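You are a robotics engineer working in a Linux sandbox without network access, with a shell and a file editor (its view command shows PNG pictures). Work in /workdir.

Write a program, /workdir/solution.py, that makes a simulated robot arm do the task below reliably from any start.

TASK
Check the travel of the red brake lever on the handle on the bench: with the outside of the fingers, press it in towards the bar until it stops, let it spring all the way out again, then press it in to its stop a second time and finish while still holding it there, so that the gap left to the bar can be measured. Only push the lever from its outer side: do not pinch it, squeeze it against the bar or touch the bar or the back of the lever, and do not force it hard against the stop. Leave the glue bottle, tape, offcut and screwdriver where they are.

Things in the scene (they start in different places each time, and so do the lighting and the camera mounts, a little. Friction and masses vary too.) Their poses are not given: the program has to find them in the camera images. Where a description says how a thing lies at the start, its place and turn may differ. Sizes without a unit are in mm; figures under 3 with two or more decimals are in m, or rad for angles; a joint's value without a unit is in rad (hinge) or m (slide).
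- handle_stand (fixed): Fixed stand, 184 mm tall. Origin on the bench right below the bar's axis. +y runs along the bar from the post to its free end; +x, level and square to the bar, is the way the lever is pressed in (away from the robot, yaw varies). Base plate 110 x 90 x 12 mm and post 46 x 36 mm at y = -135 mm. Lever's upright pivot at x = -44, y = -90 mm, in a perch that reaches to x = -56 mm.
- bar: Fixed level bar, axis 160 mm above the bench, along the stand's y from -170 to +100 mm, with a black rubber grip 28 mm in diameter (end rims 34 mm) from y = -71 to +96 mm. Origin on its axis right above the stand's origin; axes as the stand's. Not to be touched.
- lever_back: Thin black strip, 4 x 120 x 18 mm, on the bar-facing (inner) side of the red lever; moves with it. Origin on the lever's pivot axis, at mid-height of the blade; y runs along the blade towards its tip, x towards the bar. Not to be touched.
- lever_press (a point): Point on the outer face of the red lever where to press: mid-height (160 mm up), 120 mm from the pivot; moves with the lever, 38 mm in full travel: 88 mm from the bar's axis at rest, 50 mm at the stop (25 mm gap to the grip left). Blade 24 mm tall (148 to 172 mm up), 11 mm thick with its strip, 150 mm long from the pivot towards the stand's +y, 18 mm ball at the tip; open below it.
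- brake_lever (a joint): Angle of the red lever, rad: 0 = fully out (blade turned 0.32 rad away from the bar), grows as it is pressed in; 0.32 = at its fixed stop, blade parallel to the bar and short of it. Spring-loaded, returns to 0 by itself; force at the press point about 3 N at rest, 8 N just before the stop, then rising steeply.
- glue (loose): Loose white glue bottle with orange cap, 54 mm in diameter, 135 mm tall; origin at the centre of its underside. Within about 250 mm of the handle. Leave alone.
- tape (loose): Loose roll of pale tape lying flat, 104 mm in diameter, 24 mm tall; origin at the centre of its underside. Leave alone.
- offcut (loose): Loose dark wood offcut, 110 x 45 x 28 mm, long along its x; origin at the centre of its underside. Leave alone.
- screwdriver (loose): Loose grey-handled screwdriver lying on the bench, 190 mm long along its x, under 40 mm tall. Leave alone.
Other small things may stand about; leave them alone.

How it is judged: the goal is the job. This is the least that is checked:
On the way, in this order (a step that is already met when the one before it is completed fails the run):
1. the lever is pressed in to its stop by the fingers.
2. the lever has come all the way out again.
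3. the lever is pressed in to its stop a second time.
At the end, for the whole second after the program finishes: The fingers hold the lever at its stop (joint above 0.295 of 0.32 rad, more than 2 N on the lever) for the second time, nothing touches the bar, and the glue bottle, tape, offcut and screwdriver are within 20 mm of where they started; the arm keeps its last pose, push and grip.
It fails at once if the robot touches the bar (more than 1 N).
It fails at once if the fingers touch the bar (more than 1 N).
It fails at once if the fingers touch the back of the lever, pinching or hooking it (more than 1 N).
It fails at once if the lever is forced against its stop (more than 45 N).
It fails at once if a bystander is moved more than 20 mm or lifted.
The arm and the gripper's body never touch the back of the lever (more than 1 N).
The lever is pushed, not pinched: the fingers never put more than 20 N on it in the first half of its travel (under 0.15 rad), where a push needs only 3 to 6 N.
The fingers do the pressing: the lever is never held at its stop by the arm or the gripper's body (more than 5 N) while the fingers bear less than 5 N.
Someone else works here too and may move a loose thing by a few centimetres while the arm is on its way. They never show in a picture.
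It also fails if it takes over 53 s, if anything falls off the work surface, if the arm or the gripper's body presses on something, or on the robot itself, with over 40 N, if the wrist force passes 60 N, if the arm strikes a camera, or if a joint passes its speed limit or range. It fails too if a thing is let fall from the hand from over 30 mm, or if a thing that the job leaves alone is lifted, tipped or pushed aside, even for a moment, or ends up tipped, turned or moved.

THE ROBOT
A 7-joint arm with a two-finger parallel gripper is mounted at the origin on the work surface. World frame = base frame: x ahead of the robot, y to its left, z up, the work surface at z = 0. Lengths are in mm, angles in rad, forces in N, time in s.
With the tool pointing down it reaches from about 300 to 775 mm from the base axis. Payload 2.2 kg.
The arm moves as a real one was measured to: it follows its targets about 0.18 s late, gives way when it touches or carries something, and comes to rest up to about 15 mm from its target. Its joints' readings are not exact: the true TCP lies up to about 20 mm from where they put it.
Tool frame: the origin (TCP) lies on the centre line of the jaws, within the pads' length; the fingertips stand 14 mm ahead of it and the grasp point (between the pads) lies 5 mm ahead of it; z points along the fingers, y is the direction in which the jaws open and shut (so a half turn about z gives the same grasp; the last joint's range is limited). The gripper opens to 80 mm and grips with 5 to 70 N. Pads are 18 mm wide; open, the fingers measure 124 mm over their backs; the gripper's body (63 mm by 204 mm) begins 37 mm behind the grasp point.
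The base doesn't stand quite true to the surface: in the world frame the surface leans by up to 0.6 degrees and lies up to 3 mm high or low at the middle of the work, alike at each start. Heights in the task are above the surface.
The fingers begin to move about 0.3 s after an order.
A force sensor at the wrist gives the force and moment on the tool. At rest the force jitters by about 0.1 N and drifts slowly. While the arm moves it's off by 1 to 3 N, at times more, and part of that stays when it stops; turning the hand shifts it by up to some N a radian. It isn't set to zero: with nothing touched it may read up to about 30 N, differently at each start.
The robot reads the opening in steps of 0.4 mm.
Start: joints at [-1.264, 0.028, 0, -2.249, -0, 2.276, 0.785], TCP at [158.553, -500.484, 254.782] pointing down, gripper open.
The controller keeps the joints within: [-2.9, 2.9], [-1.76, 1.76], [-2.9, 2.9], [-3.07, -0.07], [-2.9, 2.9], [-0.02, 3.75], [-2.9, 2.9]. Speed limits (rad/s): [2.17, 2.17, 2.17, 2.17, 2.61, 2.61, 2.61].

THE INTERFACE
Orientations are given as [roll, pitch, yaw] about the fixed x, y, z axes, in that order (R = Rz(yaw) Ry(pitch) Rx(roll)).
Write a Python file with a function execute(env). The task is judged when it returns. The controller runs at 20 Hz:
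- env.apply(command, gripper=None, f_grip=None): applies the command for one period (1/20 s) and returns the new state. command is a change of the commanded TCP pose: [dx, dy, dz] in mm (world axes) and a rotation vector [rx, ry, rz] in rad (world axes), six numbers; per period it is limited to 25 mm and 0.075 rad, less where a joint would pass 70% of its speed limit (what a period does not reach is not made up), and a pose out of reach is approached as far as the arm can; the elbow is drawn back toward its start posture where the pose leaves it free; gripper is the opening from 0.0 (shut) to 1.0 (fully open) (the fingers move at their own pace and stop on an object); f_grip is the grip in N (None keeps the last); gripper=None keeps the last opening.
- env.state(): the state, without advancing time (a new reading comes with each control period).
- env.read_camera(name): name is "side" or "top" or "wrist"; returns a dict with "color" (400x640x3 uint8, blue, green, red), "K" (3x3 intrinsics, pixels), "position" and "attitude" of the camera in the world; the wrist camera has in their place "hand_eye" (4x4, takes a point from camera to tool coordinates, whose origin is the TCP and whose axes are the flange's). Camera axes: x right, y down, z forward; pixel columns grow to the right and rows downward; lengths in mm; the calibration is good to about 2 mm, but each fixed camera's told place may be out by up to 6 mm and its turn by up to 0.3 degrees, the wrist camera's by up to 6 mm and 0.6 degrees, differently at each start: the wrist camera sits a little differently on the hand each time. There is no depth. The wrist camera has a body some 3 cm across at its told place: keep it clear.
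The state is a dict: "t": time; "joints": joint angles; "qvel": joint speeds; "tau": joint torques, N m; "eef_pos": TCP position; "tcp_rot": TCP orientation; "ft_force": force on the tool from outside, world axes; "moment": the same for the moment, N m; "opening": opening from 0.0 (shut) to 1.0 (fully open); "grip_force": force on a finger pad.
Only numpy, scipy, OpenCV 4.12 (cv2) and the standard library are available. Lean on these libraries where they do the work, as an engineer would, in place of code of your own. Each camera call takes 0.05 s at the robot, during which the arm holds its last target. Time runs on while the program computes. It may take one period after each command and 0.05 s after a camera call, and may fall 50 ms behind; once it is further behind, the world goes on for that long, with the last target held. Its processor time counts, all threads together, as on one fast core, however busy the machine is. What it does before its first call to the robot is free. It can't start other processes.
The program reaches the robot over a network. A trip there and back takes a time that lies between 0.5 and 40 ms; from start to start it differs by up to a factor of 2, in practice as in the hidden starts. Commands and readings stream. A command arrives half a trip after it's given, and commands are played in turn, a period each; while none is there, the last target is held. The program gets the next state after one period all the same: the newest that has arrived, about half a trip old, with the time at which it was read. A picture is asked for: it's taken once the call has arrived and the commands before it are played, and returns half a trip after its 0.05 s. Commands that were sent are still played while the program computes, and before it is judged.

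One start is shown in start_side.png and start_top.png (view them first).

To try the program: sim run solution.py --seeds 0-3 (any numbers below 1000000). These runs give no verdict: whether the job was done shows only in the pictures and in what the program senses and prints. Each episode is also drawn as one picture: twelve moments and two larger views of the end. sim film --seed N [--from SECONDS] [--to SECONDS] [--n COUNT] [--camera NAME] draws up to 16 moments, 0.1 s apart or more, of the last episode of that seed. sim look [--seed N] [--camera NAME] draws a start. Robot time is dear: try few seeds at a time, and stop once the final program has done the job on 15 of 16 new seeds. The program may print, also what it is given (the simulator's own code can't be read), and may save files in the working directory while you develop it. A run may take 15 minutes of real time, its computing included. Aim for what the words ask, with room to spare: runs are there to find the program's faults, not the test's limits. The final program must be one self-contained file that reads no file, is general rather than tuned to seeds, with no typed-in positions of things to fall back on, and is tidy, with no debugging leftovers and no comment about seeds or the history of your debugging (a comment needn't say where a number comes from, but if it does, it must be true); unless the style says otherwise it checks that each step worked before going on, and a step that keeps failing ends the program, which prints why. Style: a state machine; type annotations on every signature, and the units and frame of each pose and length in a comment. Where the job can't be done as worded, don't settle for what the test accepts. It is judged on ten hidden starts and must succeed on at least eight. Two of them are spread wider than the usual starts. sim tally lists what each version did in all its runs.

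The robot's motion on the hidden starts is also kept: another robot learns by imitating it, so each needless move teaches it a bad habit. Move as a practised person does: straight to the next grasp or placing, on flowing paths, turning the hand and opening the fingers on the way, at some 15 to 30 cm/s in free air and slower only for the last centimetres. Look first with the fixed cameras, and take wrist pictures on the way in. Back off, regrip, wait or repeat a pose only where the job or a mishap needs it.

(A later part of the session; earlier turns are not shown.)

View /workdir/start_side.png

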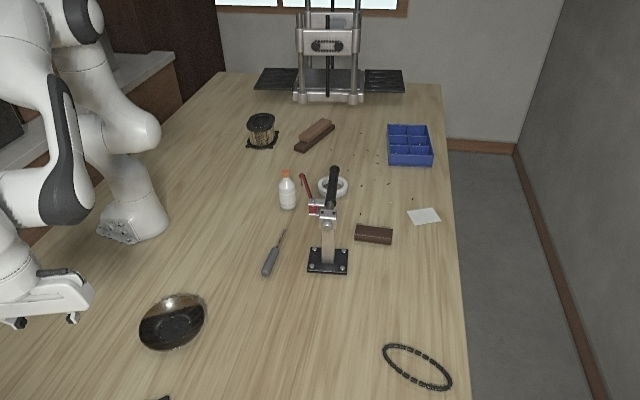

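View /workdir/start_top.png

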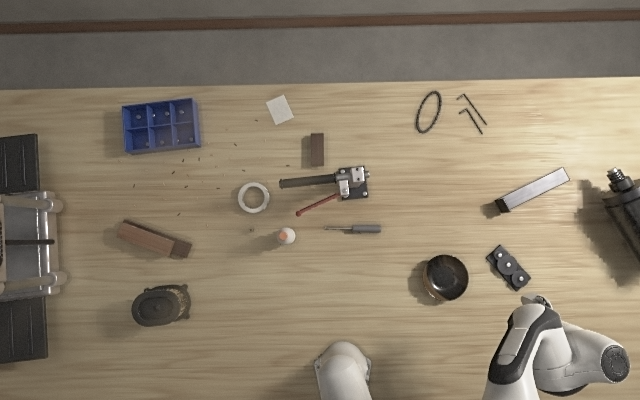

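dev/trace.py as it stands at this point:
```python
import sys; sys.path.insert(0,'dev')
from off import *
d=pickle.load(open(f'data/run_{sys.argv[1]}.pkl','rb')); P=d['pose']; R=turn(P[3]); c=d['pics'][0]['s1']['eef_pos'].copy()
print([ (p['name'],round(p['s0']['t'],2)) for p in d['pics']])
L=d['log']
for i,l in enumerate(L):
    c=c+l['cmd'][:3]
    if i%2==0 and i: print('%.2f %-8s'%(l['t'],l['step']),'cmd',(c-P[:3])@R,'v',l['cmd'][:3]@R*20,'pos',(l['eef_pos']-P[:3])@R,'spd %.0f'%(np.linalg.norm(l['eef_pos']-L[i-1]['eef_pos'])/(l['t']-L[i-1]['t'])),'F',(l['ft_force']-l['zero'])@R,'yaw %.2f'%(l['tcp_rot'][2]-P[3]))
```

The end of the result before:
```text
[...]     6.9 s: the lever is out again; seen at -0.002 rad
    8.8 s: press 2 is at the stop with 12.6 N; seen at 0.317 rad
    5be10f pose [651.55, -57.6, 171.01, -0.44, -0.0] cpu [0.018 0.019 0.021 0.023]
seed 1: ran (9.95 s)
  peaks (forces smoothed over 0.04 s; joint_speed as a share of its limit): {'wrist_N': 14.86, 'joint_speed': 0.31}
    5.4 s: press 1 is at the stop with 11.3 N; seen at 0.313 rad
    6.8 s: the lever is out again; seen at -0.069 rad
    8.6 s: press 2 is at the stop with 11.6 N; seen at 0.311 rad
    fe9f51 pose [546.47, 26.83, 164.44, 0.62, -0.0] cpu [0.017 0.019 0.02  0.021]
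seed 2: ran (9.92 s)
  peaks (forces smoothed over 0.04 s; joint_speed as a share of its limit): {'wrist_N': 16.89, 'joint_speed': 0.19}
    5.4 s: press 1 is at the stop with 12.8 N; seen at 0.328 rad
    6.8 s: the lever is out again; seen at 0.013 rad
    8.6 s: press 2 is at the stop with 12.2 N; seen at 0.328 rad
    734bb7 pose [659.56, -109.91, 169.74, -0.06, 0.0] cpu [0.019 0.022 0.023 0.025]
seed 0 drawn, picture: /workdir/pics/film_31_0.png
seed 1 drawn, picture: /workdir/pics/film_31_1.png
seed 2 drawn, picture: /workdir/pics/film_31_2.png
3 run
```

```bash
cd /workdir; python3 dev/trace.py fe9f51; python3 dev/trace.py 5be10f | sed -n '1p;22,200p'
```

View /workdir/pics/film_31_1.png

```text
[('top', 0.0), ('wrist', 2.46), ('wrist', 2.77), ('wrist', 3.03), ('wrist', 5.35), ('wrist', 6.77), ('wrist', 8.57)]
0.21 approach cmd [-615.07 -198.96   91.18] v [76.19 35.38  0.01] pos [-622.65 -202.52   91.19] spd 1 F [-0.28  0.24 -0.05] yaw -1.89
0.31 approach cmd [-603.75 -193.61   91.19] v [125.13  59.56   0.09] pos [-620.89 -203.     91.11] spd 27 F [-0.25  0.69  0.75] yaw -1.88
0.41 approach cmd [-587.35 -185.34   91.29] v [177.14  90.99   1.74] pos [-614.9  -203.24   89.87] spd 75 F [-0.78 -0.01  0.99] yaw -1.84
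0.51 approach cmd [-565.75 -173.87   91.89] v [228.68 122.25   7.37] pos [-603.34 -200.89   87.85] spd 135 F [-0.22  0.8   1.04] yaw -1.77
0.61 approach cmd [-540.49 -160.19   92.9 ] v [252.15 137.29  10.81] pos [-586.12 -195.09   86.64] spd 199 F [ 0.14  0.46 -0.77] yaw -1.67
0.71 approach cmd [-515.48 -146.34   93.92] v [249.51 138.87   9.71] pos [-563.56 -185.98   87.02] spd 258 F [ 0.26 -0.1  -2.27] yaw -1.55
0.81 approach cmd [-490.57 -132.37   94.59] v [249.48 139.92   5.53] pos [-537.74 -174.26   88.8 ] spd 290 F [ 0.46 -0.35  0.51] yaw -1.42
0.91 approach cmd [-465.8  -118.64   94.76] v [246.8  136.03   0.39] pos [-511.31 -160.7    91.03] spd 298 F [ 1.39  1.49 -0.88] yaw -1.29
1.01 approach cmd [-441.27 -105.53   94.51] v [244.93 129.42  -3.33] pos [-485.32 -146.13   92.69] spd 298 F [-0.15  0.18  1.33] yaw -1.15
1.11 approach cmd [-416.77  -93.07   94.06] v [245.1  123.08  -4.68] pos [-459.88 -131.35   93.42] spd 292 F [ 0.4   1.66 -0.57] yaw -1.02
1.21 approach cmd [-392.17  -81.18   93.61] v [246.36 117.71  -4.39] pos [-434.99 -116.98   93.39] spd 286 F [ 1.59  0.87 -1.19] yaw -0.89
1.31 approach cmd [-367.41  -69.72   93.26] v [247.98 113.74  -3.12] pos [-410.37 -103.32   92.93] spd 280 F [0.79 1.75 2.1 ] yaw -0.76
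1.41 approach cmd [-342.5   -58.53   93.04] v [249.1  111.3   -1.91] pos [-385.69  -90.39   92.42] spd 278 F [ 2.27  0.45 -0.15] yaw -0.63
1.51 approach cmd [-318.32  -47.87   92.92] v [239.26 105.11  -0.99] pos [-360.86  -78.02   92.02] spd 277 F [0.82 1.27 0.48] yaw -0.50
1.61 approach cmd [-295.14  -37.77   92.85] v [229.37  99.69  -0.58] pos [-336.09  -66.04   91.84] spd 274 F [ 1.76  4.27 -1.49] yaw -0.38
1.71 approach cmd [-272.94  -28.18   92.79] v [219.46  94.52  -0.61] pos [-312.02  -54.54   91.84] spd 264 F [-0.34  0.82 -0.59] yaw -0.27
1.81 approach cmd [-251.78  -19.14   92.72] v [209.05  89.06  -0.74] pos [-289.    -43.5    91.83] spd 252 F [1.24 2.   1.95] yaw -0.19
1.91 approach cmd [-231.59  -10.7    92.67] v [199.76  82.51  -0.28] pos [-267.79  -32.23   91.39] spd 236 F [1.9  0.82 1.19] yaw -0.13
2.01 approach cmd [-212.15   -3.07   92.02] v [192.69  74.12  -9.16] pos [-248.54  -21.09   91.09] spd 217 F [ 0.77  0.53 -0.49] yaw -0.08
2.11 approach cmd [-193.33    3.71   90.18] v [186.78  65.77 -21.71] pos [-231.39  -10.52   91.  ] spd 196 F [ 0.44  1.3  -0.19] yaw -0.04
2.21 approach cmd [-175.08    9.69   86.83] v [180.96  57.99 -37.91] pos [-215.51   -1.1    91.29] spd 183 F [ 1.97  1.36 -0.45] yaw -0.01
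2.31 approach cmd [-157.84   15.01   81.41] v [168.75  51.63 -60.01] pos [-199.22    6.68   91.09] spd 180 F [0.79 0.09 1.24] yaw 0.00
2.41 approach cmd [-142.78   19.57   73.85] v [141.9   42.58 -79.44] pos [-182.4    13.29   88.95] spd 183 F [-0.09  0.13  1.02] yaw 0.01
2.57 approach cmd [-131.65   21.44   64.79] v [ 112.19    7.33 -106.99] pos [-157.05   22.03   80.28] spd 176 F [ 1.4   0.87 -0.87] yaw 0.01
2.67 approach cmd [-122.52   20.22   50.42] v [  82.41  -12.81 -147.29] pos [-146.18   25.3    73.26] spd 123 F [0.28 0.83 1.35] yaw 0.02
2.77 approach cmd [-117.89   18.82   36.95] v [  29.8   -15.28 -126.17] pos [-137.53   25.78   65.21] spd 120 F [-0.42  1.07  1.13] yaw 0.03
2.93 approach cmd [-115.79   16.6    28.21] v [ 16.55 -22.43 -87.8 ] pos [-127.53   24.23   45.98] spd 126 F [-0.21  0.73  0.29] yaw 0.03
3.03 approach cmd [-115.26   14.46   19.58] v [  2.49 -20.14 -82.83] pos [-124.28   23.04   36.22] spd 98 F [ 0.45 -0.38 -0.42] yaw 0.02
3.20 approach cmd [-114.76   13.2    13.12] v [  8.31 -11.17 -64.46] pos [-121.25   20.35   23.61] spd 69 F [ 0.65 -0.37 -1.05] yaw 0.01
3.30 approach cmd [-112.69   12.48    7.15] v [ 25.27  -5.31 -55.75] pos [-120.58   18.91   18.46] spd 51 F [-0.18  0.31 -0.3 ] yaw 0.01
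3.40 approach cmd [-108.65   12.66    4.33] v [ 44.9    2.98 -21.59] pos [-119.77   17.73   13.82] spd 49 F [-0.42 -0.42  0.24] yaw 0.01
3.50 approach cmd [-105.43   12.82    4.01] v [17.13 -0.56  0.6 ] pos [-117.8    17.29    9.47] spd 48 F [-0.2   0.21 -0.85] yaw 0.01
3.60 press    cmd [-99.12  13.52   3.92] v [69.59  8.14 -1.11] pos [-114.31   17.58    6.51] spd 45 F [ 0.12 -0.21 -0.8 ] yaw 0.01
3.70 press    cmd [-92.17  14.35   3.97] v [69.55  8.37  1.4 ] pos [-109.88   18.11    5.32] spd 49 F [-0.4  -0.15 -0.86] yaw 0.01
3.80 press    cmd [-85.22  15.26   4.19] v [69.39  9.36  1.88] pos [-103.79   18.67    5.52] spd 65 F [ 0.51 -0.32  0.16] yaw 0.01
3.90 press    cmd [-78.29  16.25   4.2 ] v [69.27 10.14 -0.6 ] pos [-97.11  19.67   5.88] spd 65 F [-3.7   2.12  1.77] yaw 0.01
4.00 press    cmd [-71.55  17.1    4.22] v [65.37  7.5   0.73] pos [-92.19  21.17   5.75] spd 50 F [-4.18  2.1   1.88] yaw 0.01
4.10 press    cmd [-65.64  17.61   4.28] v [57.16  4.36  0.53] pos [-87.33  22.63   5.86] spd 52 F [-4.38  1.89  1.49] yaw 0.01
4.20 press    cmd [-60.47  17.91   4.3 ] v [50.04  2.63  0.17] pos [-82.25  23.85   5.91] spd 53 F [-5.22  1.65  2.16] yaw 0.01
4.30 press    cmd [-56.01  18.04   4.31] v [42.87  0.86  0.15] pos [-77.31  24.9    5.93] spd 49 F [-4.79  2.32  2.59] yaw 0.01
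4.40 press    cmd [-52.22  18.04   4.32] v [36.21 -0.31  0.13] pos [-72.84  25.7    5.93] spd 43 F [-5.72  2.99  3.38] yaw 0.01
4.50 press    cmd [-49.03  17.96   4.34] v [30.55 -1.    0.09] pos [-68.93  26.24   5.98] spd 38 F [-5.74  2.87  3.39] yaw 0.01
4.60 press    cmd [-46.34  17.82   4.34] v [25.76 -1.48  0.11] pos [-65.64  26.63   5.97] spd 32 F [-6.12  2.87  3.66] yaw 0.01
4.70 press    cmd [-44.03  17.67   4.34] v [22.54 -1.58  0.02] pos [-62.87  26.91   5.96] spd 27 F [-6.58  3.01  2.93] yaw 0.01
4.80 press    cmd [-41.78  17.54   4.35] v [22.47 -1.12 -0.04] pos [-60.49  27.09   5.98] spd 23 F [-6.44  3.69  3.72] yaw 0.01
4.90 press    cmd [-39.54  17.45   4.35] v [22.41 -0.81  0.03] pos [-58.44  27.2    5.99] spd 20 F [-7.01  3.91  3.84] yaw 0.01
5.00 press    cmd [-37.31  17.41   4.35] v [22.33 -0.29  0.  ] pos [-56.63  27.29   5.96] spd 16 F [-8.32  3.92  4.35] yaw 0.01
5.10 press    cmd [-35.08  17.42   4.36] v [22.27  0.12 -0.03] pos [-55.43  27.32   6.04] spd 10 F [-8.38  4.57  4.21] yaw 0.01
5.20 press    cmd [-32.85  17.42   4.34] v [22.28  0.   -0.11] pos [-55.33  27.37   6.1 ] spd 1 F [-9.83  4.49  4.3 ] yaw 0.01
5.30 press    cmd [-30.62  17.41   4.32] v [22.29 -0.05 -0.16] pos [-55.24  27.37   6.12] spd 1 F [-11.27   4.8    5.08] yaw 0.01
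5.47 release  cmd [-32.58  17.     4.31] v [-39.12  -8.32  -0.22] pos [-55.15  27.39   6.18] spd 0 F [-12.66   5.     5.72] yaw 0.00
5.57 release  cmd [-41.38  15.11   4.26] v [-97.94 -20.81  -0.6 ] pos [-55.26  27.36   6.14] spd 2 F [-11.36   5.93   6.34] yaw 0.00
5.67 release  cmd [-51.2   13.16   4.23] v [-98.21 -19.1   -0.18] pos [-55.41  27.23   6.1 ] spd 2 F [-10.14   8.54   7.21] yaw 0.00
5.77 release  cmd [-61.03  11.3    4.22] v [-98.32 -18.46  -0.17] pos [-56.1   26.62   5.9 ] spd 15 F [-7.28  7.75  4.73] yaw 0.00
5.87 release  cmd [-70.89   9.62   4.34] v [-98.73 -15.91   1.9 ] pos [-59.36  24.34   4.73] spd 52 F [-6.48  6.31  4.62] yaw -0.00
5.97 release  cmd [-80.84   8.53   4.89] v [-99.8   -9.23   6.94] pos [-65.49  20.61   2.66] spd 81 F [-7.31  6.06  4.32] yaw -0.01
6.07 release  cmd [-90.5    8.11   5.9 ] v [-92.85  -2.29  10.75] pos [-73.36  16.93   1.23] spd 89 F [-5.63  4.05  5.22] yaw -0.01
6.17 release  cmd [-98.21   8.35   7.02] v [-71.79   3.7   11.22] pos [-81.82  14.12   0.78] spd 89 F [-5.21  3.56  3.2 ] yaw -0.01
6.27 release  cmd [-103.85    9.06    8.08] v [-51.44   8.    10.48] pos [-89.95  12.03   0.93] spd 82 F [-4.19  2.15  1.51] yaw -0.02
6.37 release  cmd [-107.41   10.25    9.08] v [-30.04  13.4    9.85] pos [-96.7    9.97   1.11] spd 66 F [-3.31  0.63 -1.04] yaw -0.02
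6.47 release  cmd [-108.92   12.03   10.03] v [-12.92  18.85   9.11] pos [-100.01    8.15    2.17] spd 30 F [ 0.06 -0.46 -0.31] yaw -0.02
6.57 release  cmd [-111.73   13.82   10.55] v [-29.9   17.57   3.82] pos [-100.69    8.02    4.07] spd 20 F [0.82 0.39 0.21] yaw -0.02
6.67 release  cmd [-113.8    15.49   10.65] v [-13.83  16.9    0.31] pos [-102.03    8.97    5.46] spd 23 F [ 0.2  -0.17  0.77] yaw -0.02
6.77 release  cmd [-114.05   17.04   10.61] v [-2.35 14.55 -0.57] pos [-104.11   10.43    6.18] spd 27 F [ 0.   -0.31  0.54] yaw -0.02
6.92 press    cmd [-108.82   19.16   10.49] v [67.31 22.27 -1.46] pos [-106.93   12.51    6.56] spd 18 F [-0.03  0.29 -0.06] yaw -0.02
7.03 press    cmd [-102.06   21.19   10.33] v [67.72 19.74 -1.68] pos [-106.89   13.4     6.77] spd 12 F [ 0.15 -0.72  0.51] yaw -0.02
7.12 press    cmd [-95.23  22.82  10.15] v [68.34 15.87 -1.87] pos [-104.77   15.44    6.92] spd 34 F [-0.21  0.43  0.59] yaw -0.01
7.22 press    cmd [-88.34  24.03   9.93] v [69.2  10.55 -2.3 ] pos [-101.68   18.63    7.12] spd 47 F [-0.54 -0.49 -0.68] yaw 0.00
7.33 press    cmd [-81.34  24.6    9.67] v [70.25  4.09 -2.79] pos [-98.37  21.67   7.56] spd 43 F [-2.16 -2.57 -0.77] yaw 0.01
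7.42 press    cmd [-74.29  24.87   9.24] v [70.43  2.94 -4.8 ] pos [-96.16  22.67   8.16] spd 23 F [-3.03 -1.75 -2.03] yaw 0.01
7.53 press    cmd [-67.26  25.21   8.76] v [70.35  3.46 -4.42] pos [-92.88  23.56   8.  ] spd 39 F [-4.49 -0.12 -0.49] yaw 0.01
7.62 press    cmd [-60.48  25.42   8.38] v [65.38  1.11 -3.8 ] pos [-87.6   25.06   8.  ] spd 59 F [-4.76  0.47 -0.54] yaw 0.02
7.72 press    cmd [-54.71  25.28   7.97] v [55.13 -2.06 -4.23] pos [-81.35  26.5    7.97] spd 65 F [-4.86  0.97  1.64] yaw 0.02
7.83 press    cmd [-49.89  24.94   7.56] v [46.1  -3.83 -4.12] pos [-75.27  27.76   7.99] spd 60 F [-5.49  2.71  2.36] yaw 0.02
7.92 press    cmd [-45.86  24.48   7.15] v [38.49 -4.81 -4.03] pos [-70.07  28.56   7.98] spd 50 F [-6.45  1.91  2.43] yaw 0.02
8.03 press    cmd [-42.5   23.95   6.74] v [32.02 -5.47 -4.15] pos [-65.66  29.08   7.99] spd 42 F [-5.96  3.4   2.82] yaw 0.02
8.12 press    cmd [-39.71  23.37   6.33] v [26.58 -5.81 -4.14] pos [-61.89  29.42   7.99] spd 36 F [-6.22  2.87  3.05] yaw 0.02
8.22 press    cmd [-37.35  22.8    5.91] v [23.2  -5.65 -4.14] pos [-58.72  29.64   7.98] spd 31 F [-6.74  3.8   3.08] yaw 0.02
8.32 press    cmd [-35.04  22.28   5.51] v [23.09 -4.97 -4.14] pos [-56.28  29.67   7.95] spd 21 F [-8.43  4.16  4.47] yaw 0.02
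8.43 press    cmd [-32.73  21.82   5.11] v [23.03 -4.6  -4.03] pos [-55.01  29.8    7.95] spd 10 F [-11.17   4.03   5.83] yaw 0.01
8.53 press    cmd [-30.43  21.34   4.69] v [23.05 -4.77 -4.24] pos [-55.    29.79   8.02] spd 1 F [-11.31   4.77   5.28] yaw 0.01
[('top', 0.0), ('wrist', 2.52), ('wrist', 2.99), ('wrist', 3.33), ('wrist', 5.5), ('wrist', 6.83), ('wrist', 8.76)]
2.22 approach cmd [-149.39  -95.06   84.64] v [ 72.43 220.77  -9.53] pos [-174.72 -143.08   89.23] spd 258 F [-1.35 -1.99  0.6 ] yaw -0.02
2.32 approach cmd [-142.62  -74.02   83.33] v [ 66.   206.86 -15.43] pos [-168.03 -119.09   89.26] spd 244 F [-1.39  0.7   1.92] yaw -0.01
2.42 approach cmd [-136.57  -54.26   81.04] v [ 58.49 194.67 -25.47] pos [-161.04  -97.13   88.44] spd 226 F [0.03 0.09 0.35] yaw -0.01
2.52 approach cmd [-131.35  -35.67   77.71] v [ 50.14 182.81 -36.09] pos [-154.2   -76.81   86.77] spd 212 F [-0.59 -1.09 -0.21] yaw -0.00
2.69 approach cmd [-126.27  -17.47   70.75] v [ 48.49 177.72 -71.07] pos [-144.4   -45.94   81.69] spd 159 F [-0.51  0.01 -0.24] yaw 0.00
2.79 approach cmd [-122.07   -1.11   62.98] v [ 38.51 154.47 -79.32] pos [-140.43  -34.29   77.96] spd 127 F [ 0.11 -0.51 -0.45] yaw 0.02
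2.89 approach cmd [-119.38   10.91   54.15] v [ 26.41 119.72 -95.53] pos [-136.26  -21.1    73.29] spd 153 F [ 0.45 -1.66  1.04] yaw 0.02
2.99 approach cmd [-117.08   21.28   42.95] v [  21.81   96.45 -116.62] pos [-132.95   -6.2    66.63] spd 169 F [ 0.32 -1.53  0.53] yaw 0.03
3.17 approach cmd [-114.89   26.     34.62] v [ 20.88  28.91 -75.27] pos [-129.04   15.9    49.83] spd 131 F [-0.49  0.26 -0.86] yaw 0.03
3.27 approach cmd [-113.61   25.15   27.19] v [  9.72 -14.68 -72.49] pos [-126.98   21.13   42.15] spd 87 F [-0.07  0.18  0.67] yaw 0.02
3.45 approach cmd [-113.53   22.8    20.66] v [ -0.6  -20.47 -68.49] pos [-122.88   22.85   30.31] spd 71 F [-0.52 -0.28  0.65] yaw 0.01
3.55 approach cmd [-113.08   21.12   13.76] v [  6.75 -15.57 -68.78] pos [-121.54   21.59   25.04] spd 52 F [-0.01 -0.48 -0.75] yaw 0.01
3.65 approach cmd [-111.51   20.29    8.24] v [ 19.17  -5.31 -48.72] pos [-120.17   20.23   20.83] spd 47 F [-0.46 -0.4  -0.26] yaw 0.01
3.75 approach cmd [-108.21   20.04    4.21] v [ 37.81  -1.5  -35.22] pos [-118.81   19.09   16.18] spd 51 F [-0.29 -0.07 -0.18] yaw 0.01
3.85 approach cmd [-104.03   20.06    2.97] v [39.72  0.29 -5.11] pos [-117.55   18.11   11.06] spd 54 F [ 0.21 -0.26  0.32] yaw 0.01
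3.95 press    cmd [-97.07  20.84   3.07] v [69.56  8.37  1.12] pos [-115.72   17.46    6.76] spd 44 F [-0.61  0.29 -0.5 ] yaw 0.00
4.05 press    cmd [-90.13  21.76   3.25] v [69.39  9.36  2.27] pos [-112.05   17.51    4.85] spd 45 F [-0.38  0.25 -0.16] yaw 0.00
4.15 press    cmd [-83.19  22.69   3.55] v [69.42  9.18  3.  ] pos [-105.96   18.45    4.97] spd 66 F [ 0.21 -0.1  -0.28] yaw -0.00
4.25 press    cmd [-76.24  23.56   3.68] v [69.52  8.57  0.59] pos [-98.71  19.81   5.7 ] spd 75 F [-0.03 -0.15  0.67] yaw -0.01
4.35 press    cmd [-69.34  24.35   3.7 ] v [68.4   7.14  0.95] pos [-93.83  21.52   5.52] spd 49 F [-3.16 -1.22  0.83] yaw -0.01
4.45 press    cmd [-63.14  24.8    3.79] v [59.91  4.18  0.55] pos [-89.26  22.75   5.72] spd 47 F [-3.85  0.15  0.83] yaw -0.01
4.55 press    cmd [-57.68  25.06   3.83] v [52.82  2.19  0.16] pos [-84.23  24.     5.85] spd 52 F [-4.5   1.02  0.83] yaw -0.01
4.65 press    cmd [-52.93  25.14   3.85] v [45.75  0.41  0.31] pos [-79.15  25.04   5.91] spd 52 F [-4.91  0.4   1.19] yaw -0.01
4.75 press    cmd [-48.89  25.09   3.86] v [38.67 -0.88  0.1 ] pos [-74.4   25.87   6.  ] spd 47 F [-5.56 -0.17  2.01] yaw -0.01
4.85 press    cmd [-45.5   24.96   3.84] v [32.38 -1.45 -0.16] pos [-70.23  26.47   6.01] spd 40 F [-5.73  0.22  1.75] yaw -0.02
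4.95 press    cmd [-42.65  24.77   3.83] v [27.19 -1.97 -0.2 ] pos [-66.57  26.85   6.14] spd 35 F [-6.42  1.01  1.97] yaw -0.02
5.05 press    cmd [-40.28  24.56   3.79] v [22.62 -2.06 -0.49] pos [-63.47  27.05   6.21] spd 30 F [-6.64  0.75  2.31] yaw -0.02
5.15 press    cmd [-38.03  24.41   3.73] v [22.5  -1.35 -0.52] pos [-60.86  27.18   6.25] spd 25 F [-7.82  0.26  2.04] yaw -0.02
5.25 press    cmd [-35.78  24.31   3.67] v [22.42 -0.82 -0.7 ] pos [-58.67  27.25   6.27] spd 21 F [-7.11  0.32  2.8 ] yaw -0.01
5.35 press    cmd [-33.55  24.26   3.61] v [22.34 -0.36 -0.75] pos [-57.13  27.26   6.24] spd 10 F [-11.3    0.76   5.87] yaw -0.01
5.45 press    cmd [-31.31  24.23   3.53] v [22.34 -0.35 -1.28] pos [-57.09  27.22   6.41] spd 3 F [-11.11   0.52   4.48] yaw -0.01
5.63 release  cmd [-33.27  23.8    3.5 ] v [-39.07  -8.55  -0.5 ] pos [-56.98  27.18   6.49] spd 1 F [-12.49   0.42   3.96] yaw -0.01
5.73 release  cmd [-42.07  21.87   3.37] v [-97.85 -21.32  -1.47] pos [-57.04  27.22   6.46] spd 1 F [-11.68   0.21   5.06] yaw -0.01
5.83 release  cmd [-51.87  19.88   3.28] v [-98.14 -19.54  -0.66] pos [-57.11  27.24   6.33] spd 2 F [-11.65  -0.43   6.78] yaw -0.01
5.93 release  cmd [-61.69  17.92   3.22] v [-98.09 -19.83  -0.74] pos [-57.5   27.22   6.36] spd 7 F [-7.15  1.05  5.72] yaw -0.01
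6.03 release  cmd [-71.49  15.9    3.14] v [-98.   -20.42  -0.86] pos [-59.45  27.17   6.35] spd 26 F [-6.56  1.42  6.23] yaw -0.01
6.13 release  cmd [-81.28  13.79   3.08] v [-97.86 -21.29  -0.62] pos [-64.48  26.89   6.27] spd 58 F [-6.51  0.9   6.01] yaw -0.01
6.23 release  cmd [-91.05  11.56   3.04] v [-97.65 -22.59  -0.33] pos [-71.82  26.09   6.15] spd 78 F [-6.05  0.75  5.86] yaw -0.01
6.33 release  cmd [-99.66   9.48   3.03] v [-81.   -19.91  -0.06] pos [-80.09  24.76   6.06] spd 85 F [-5.34  1.08  6.14] yaw -0.01
6.43 release  cmd [-106.21    7.82    3.04] v [-60.37 -15.39   0.26] pos [-88.46  22.78   5.86] spd 85 F [-4.72  1.45  4.11] yaw -0.01
6.53 release  cmd [-110.77    6.74    3.13] v [-40.37  -9.14   1.37] pos [-96.2  20.    5.1] spd 81 F [-3.99  0.2   3.5 ] yaw -0.01
6.63 release  cmd [-112.93    6.5     3.49] v [-14.62  -0.03   4.38] pos [-101.67   16.36    3.55] spd 63 F [-0.48  0.27  0.19] yaw -0.01
6.73 release  cmd [-114.4     7.2     4.35] v [-15.94   9.32  10.3 ] pos [-104.39   12.1     1.03] spd 53 F [-0.09 -0.44 -0.04] yaw -0.01
6.83 release  cmd [-115.25    8.74    5.74] v [-2.78 17.25 14.65] pos [-106.14    9.68   -0.55] spd 28 F [ 0.19 -0.25 -0.28] yaw -0.01
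7.01 press    cmd [-113.56   10.83    7.31] v [-2.71 16.81 15.23] pos [-108.32   10.72    0.38] spd 22 F [-0.09 -0.04 -0.07] yaw -0.01
7.11 press    cmd [-111.8    12.44    8.5 ] v [37.47 18.27 10.92] pos [-108.57   12.12    1.78] spd 20 F [-0.36  0.45  0.22] yaw -0.01
7.21 press    cmd [-104.99   14.15    9.01] v [68.13 17.17  4.94] pos [-108.74   13.27    2.98] spd 16 F [0.02 0.65 0.1 ] yaw -0.01
7.31 press    cmd [-98.17  15.88   9.48] v [68.09 17.43  4.74] pos [-108.63   13.64    3.6 ] spd 5 F [ 0.15  0.39 -0.28] yaw -0.01
7.41 press    cmd [-91.38  17.73   9.89] v [67.9  18.65  3.35] pos [-106.77   13.5     5.03] spd 32 F [-0.48  0.44 -0.13] yaw -0.01
7.51 press    cmd [-84.61  19.69   9.71] v [67.7  19.86 -4.  ] pos [-102.64   13.73    8.21] spd 59 F [-0.4   0.55 -0.07] yaw -0.01
7.61 press    cmd [-77.84  21.69   8.68] v [ 67.69  19.92 -12.02] pos [-97.27  14.65  11.17] spd 62 F [-0.11  0.18 -0.29] yaw -0.02
7.71 press    cmd [-71.06  23.58   7.36] v [ 67.91  18.55 -12.48] pos [-93.73  15.79  11.13] spd 34 F [-3.64 -0.64  2.22] yaw -0.02
7.81 press    cmd [-64.46  25.27   6.38] v [ 63.81  16.14 -10.03] pos [-89.19  17.21  11.21] spd 49 F [-3.53 -0.63  2.15] yaw -0.02
7.91 press    cmd [-58.73  26.7    5.31] v [ 54.97  13.72 -11.03] pos [-83.72  18.69  11.28] spd 57 F [-4.69 -0.4   3.59] yaw -0.02
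8.01 press    cmd [-53.85  27.9    4.19] v [ 46.79  11.54 -11.16] pos [-78.03  19.92  11.3 ] spd 57 F [-4.95 -2.13  3.69] yaw -0.02
8.11 press    cmd [-49.75  28.95   3.1 ] v [ 39.14  10.32 -10.81] pos [-72.76  20.78  11.34] spd 52 F [-5.41 -2.15  5.08] yaw -0.02
8.21 press    cmd [-46.35  29.92   2.01] v [ 32.42   9.46 -10.97] pos [-68.21  21.39  11.33] spd 45 F [-6.9  -2.77  6.07] yaw -0.02
8.31 press    cmd [-43.54  30.85   0.91] v [ 26.71   9.17 -11.05] pos [-64.35  21.76  11.35] spd 37 F [-6.63 -3.47  6.33] yaw -0.02
8.41 press    cmd [-41.23  31.75  -0.2 ] v [ 22.04   9.   -11.03] pos [-61.19  21.99  11.31] spd 30 F [-7.11 -3.9   7.19] yaw -0.02
8.51 press    cmd [-39.15  32.67  -1.29] v [ 20.78   9.3  -11.02] pos [-58.57  22.2   11.32] spd 24 F [-7.55 -3.2   7.  ] yaw -0.02
8.61 press    cmd [-37.07  33.61  -2.35] v [ 20.78   9.34 -10.19] pos [-57.21  22.54  10.88] spd 9 F [-10.7   -5.72   9.62] yaw -0.02
8.71 press    cmd [-34.99  34.49  -3.31] v [20.87  8.75 -9.7 ] pos [-57.16  22.58  10.86] spd 2 F [-11.17  -6.07  10.08] yaw -0.02
```

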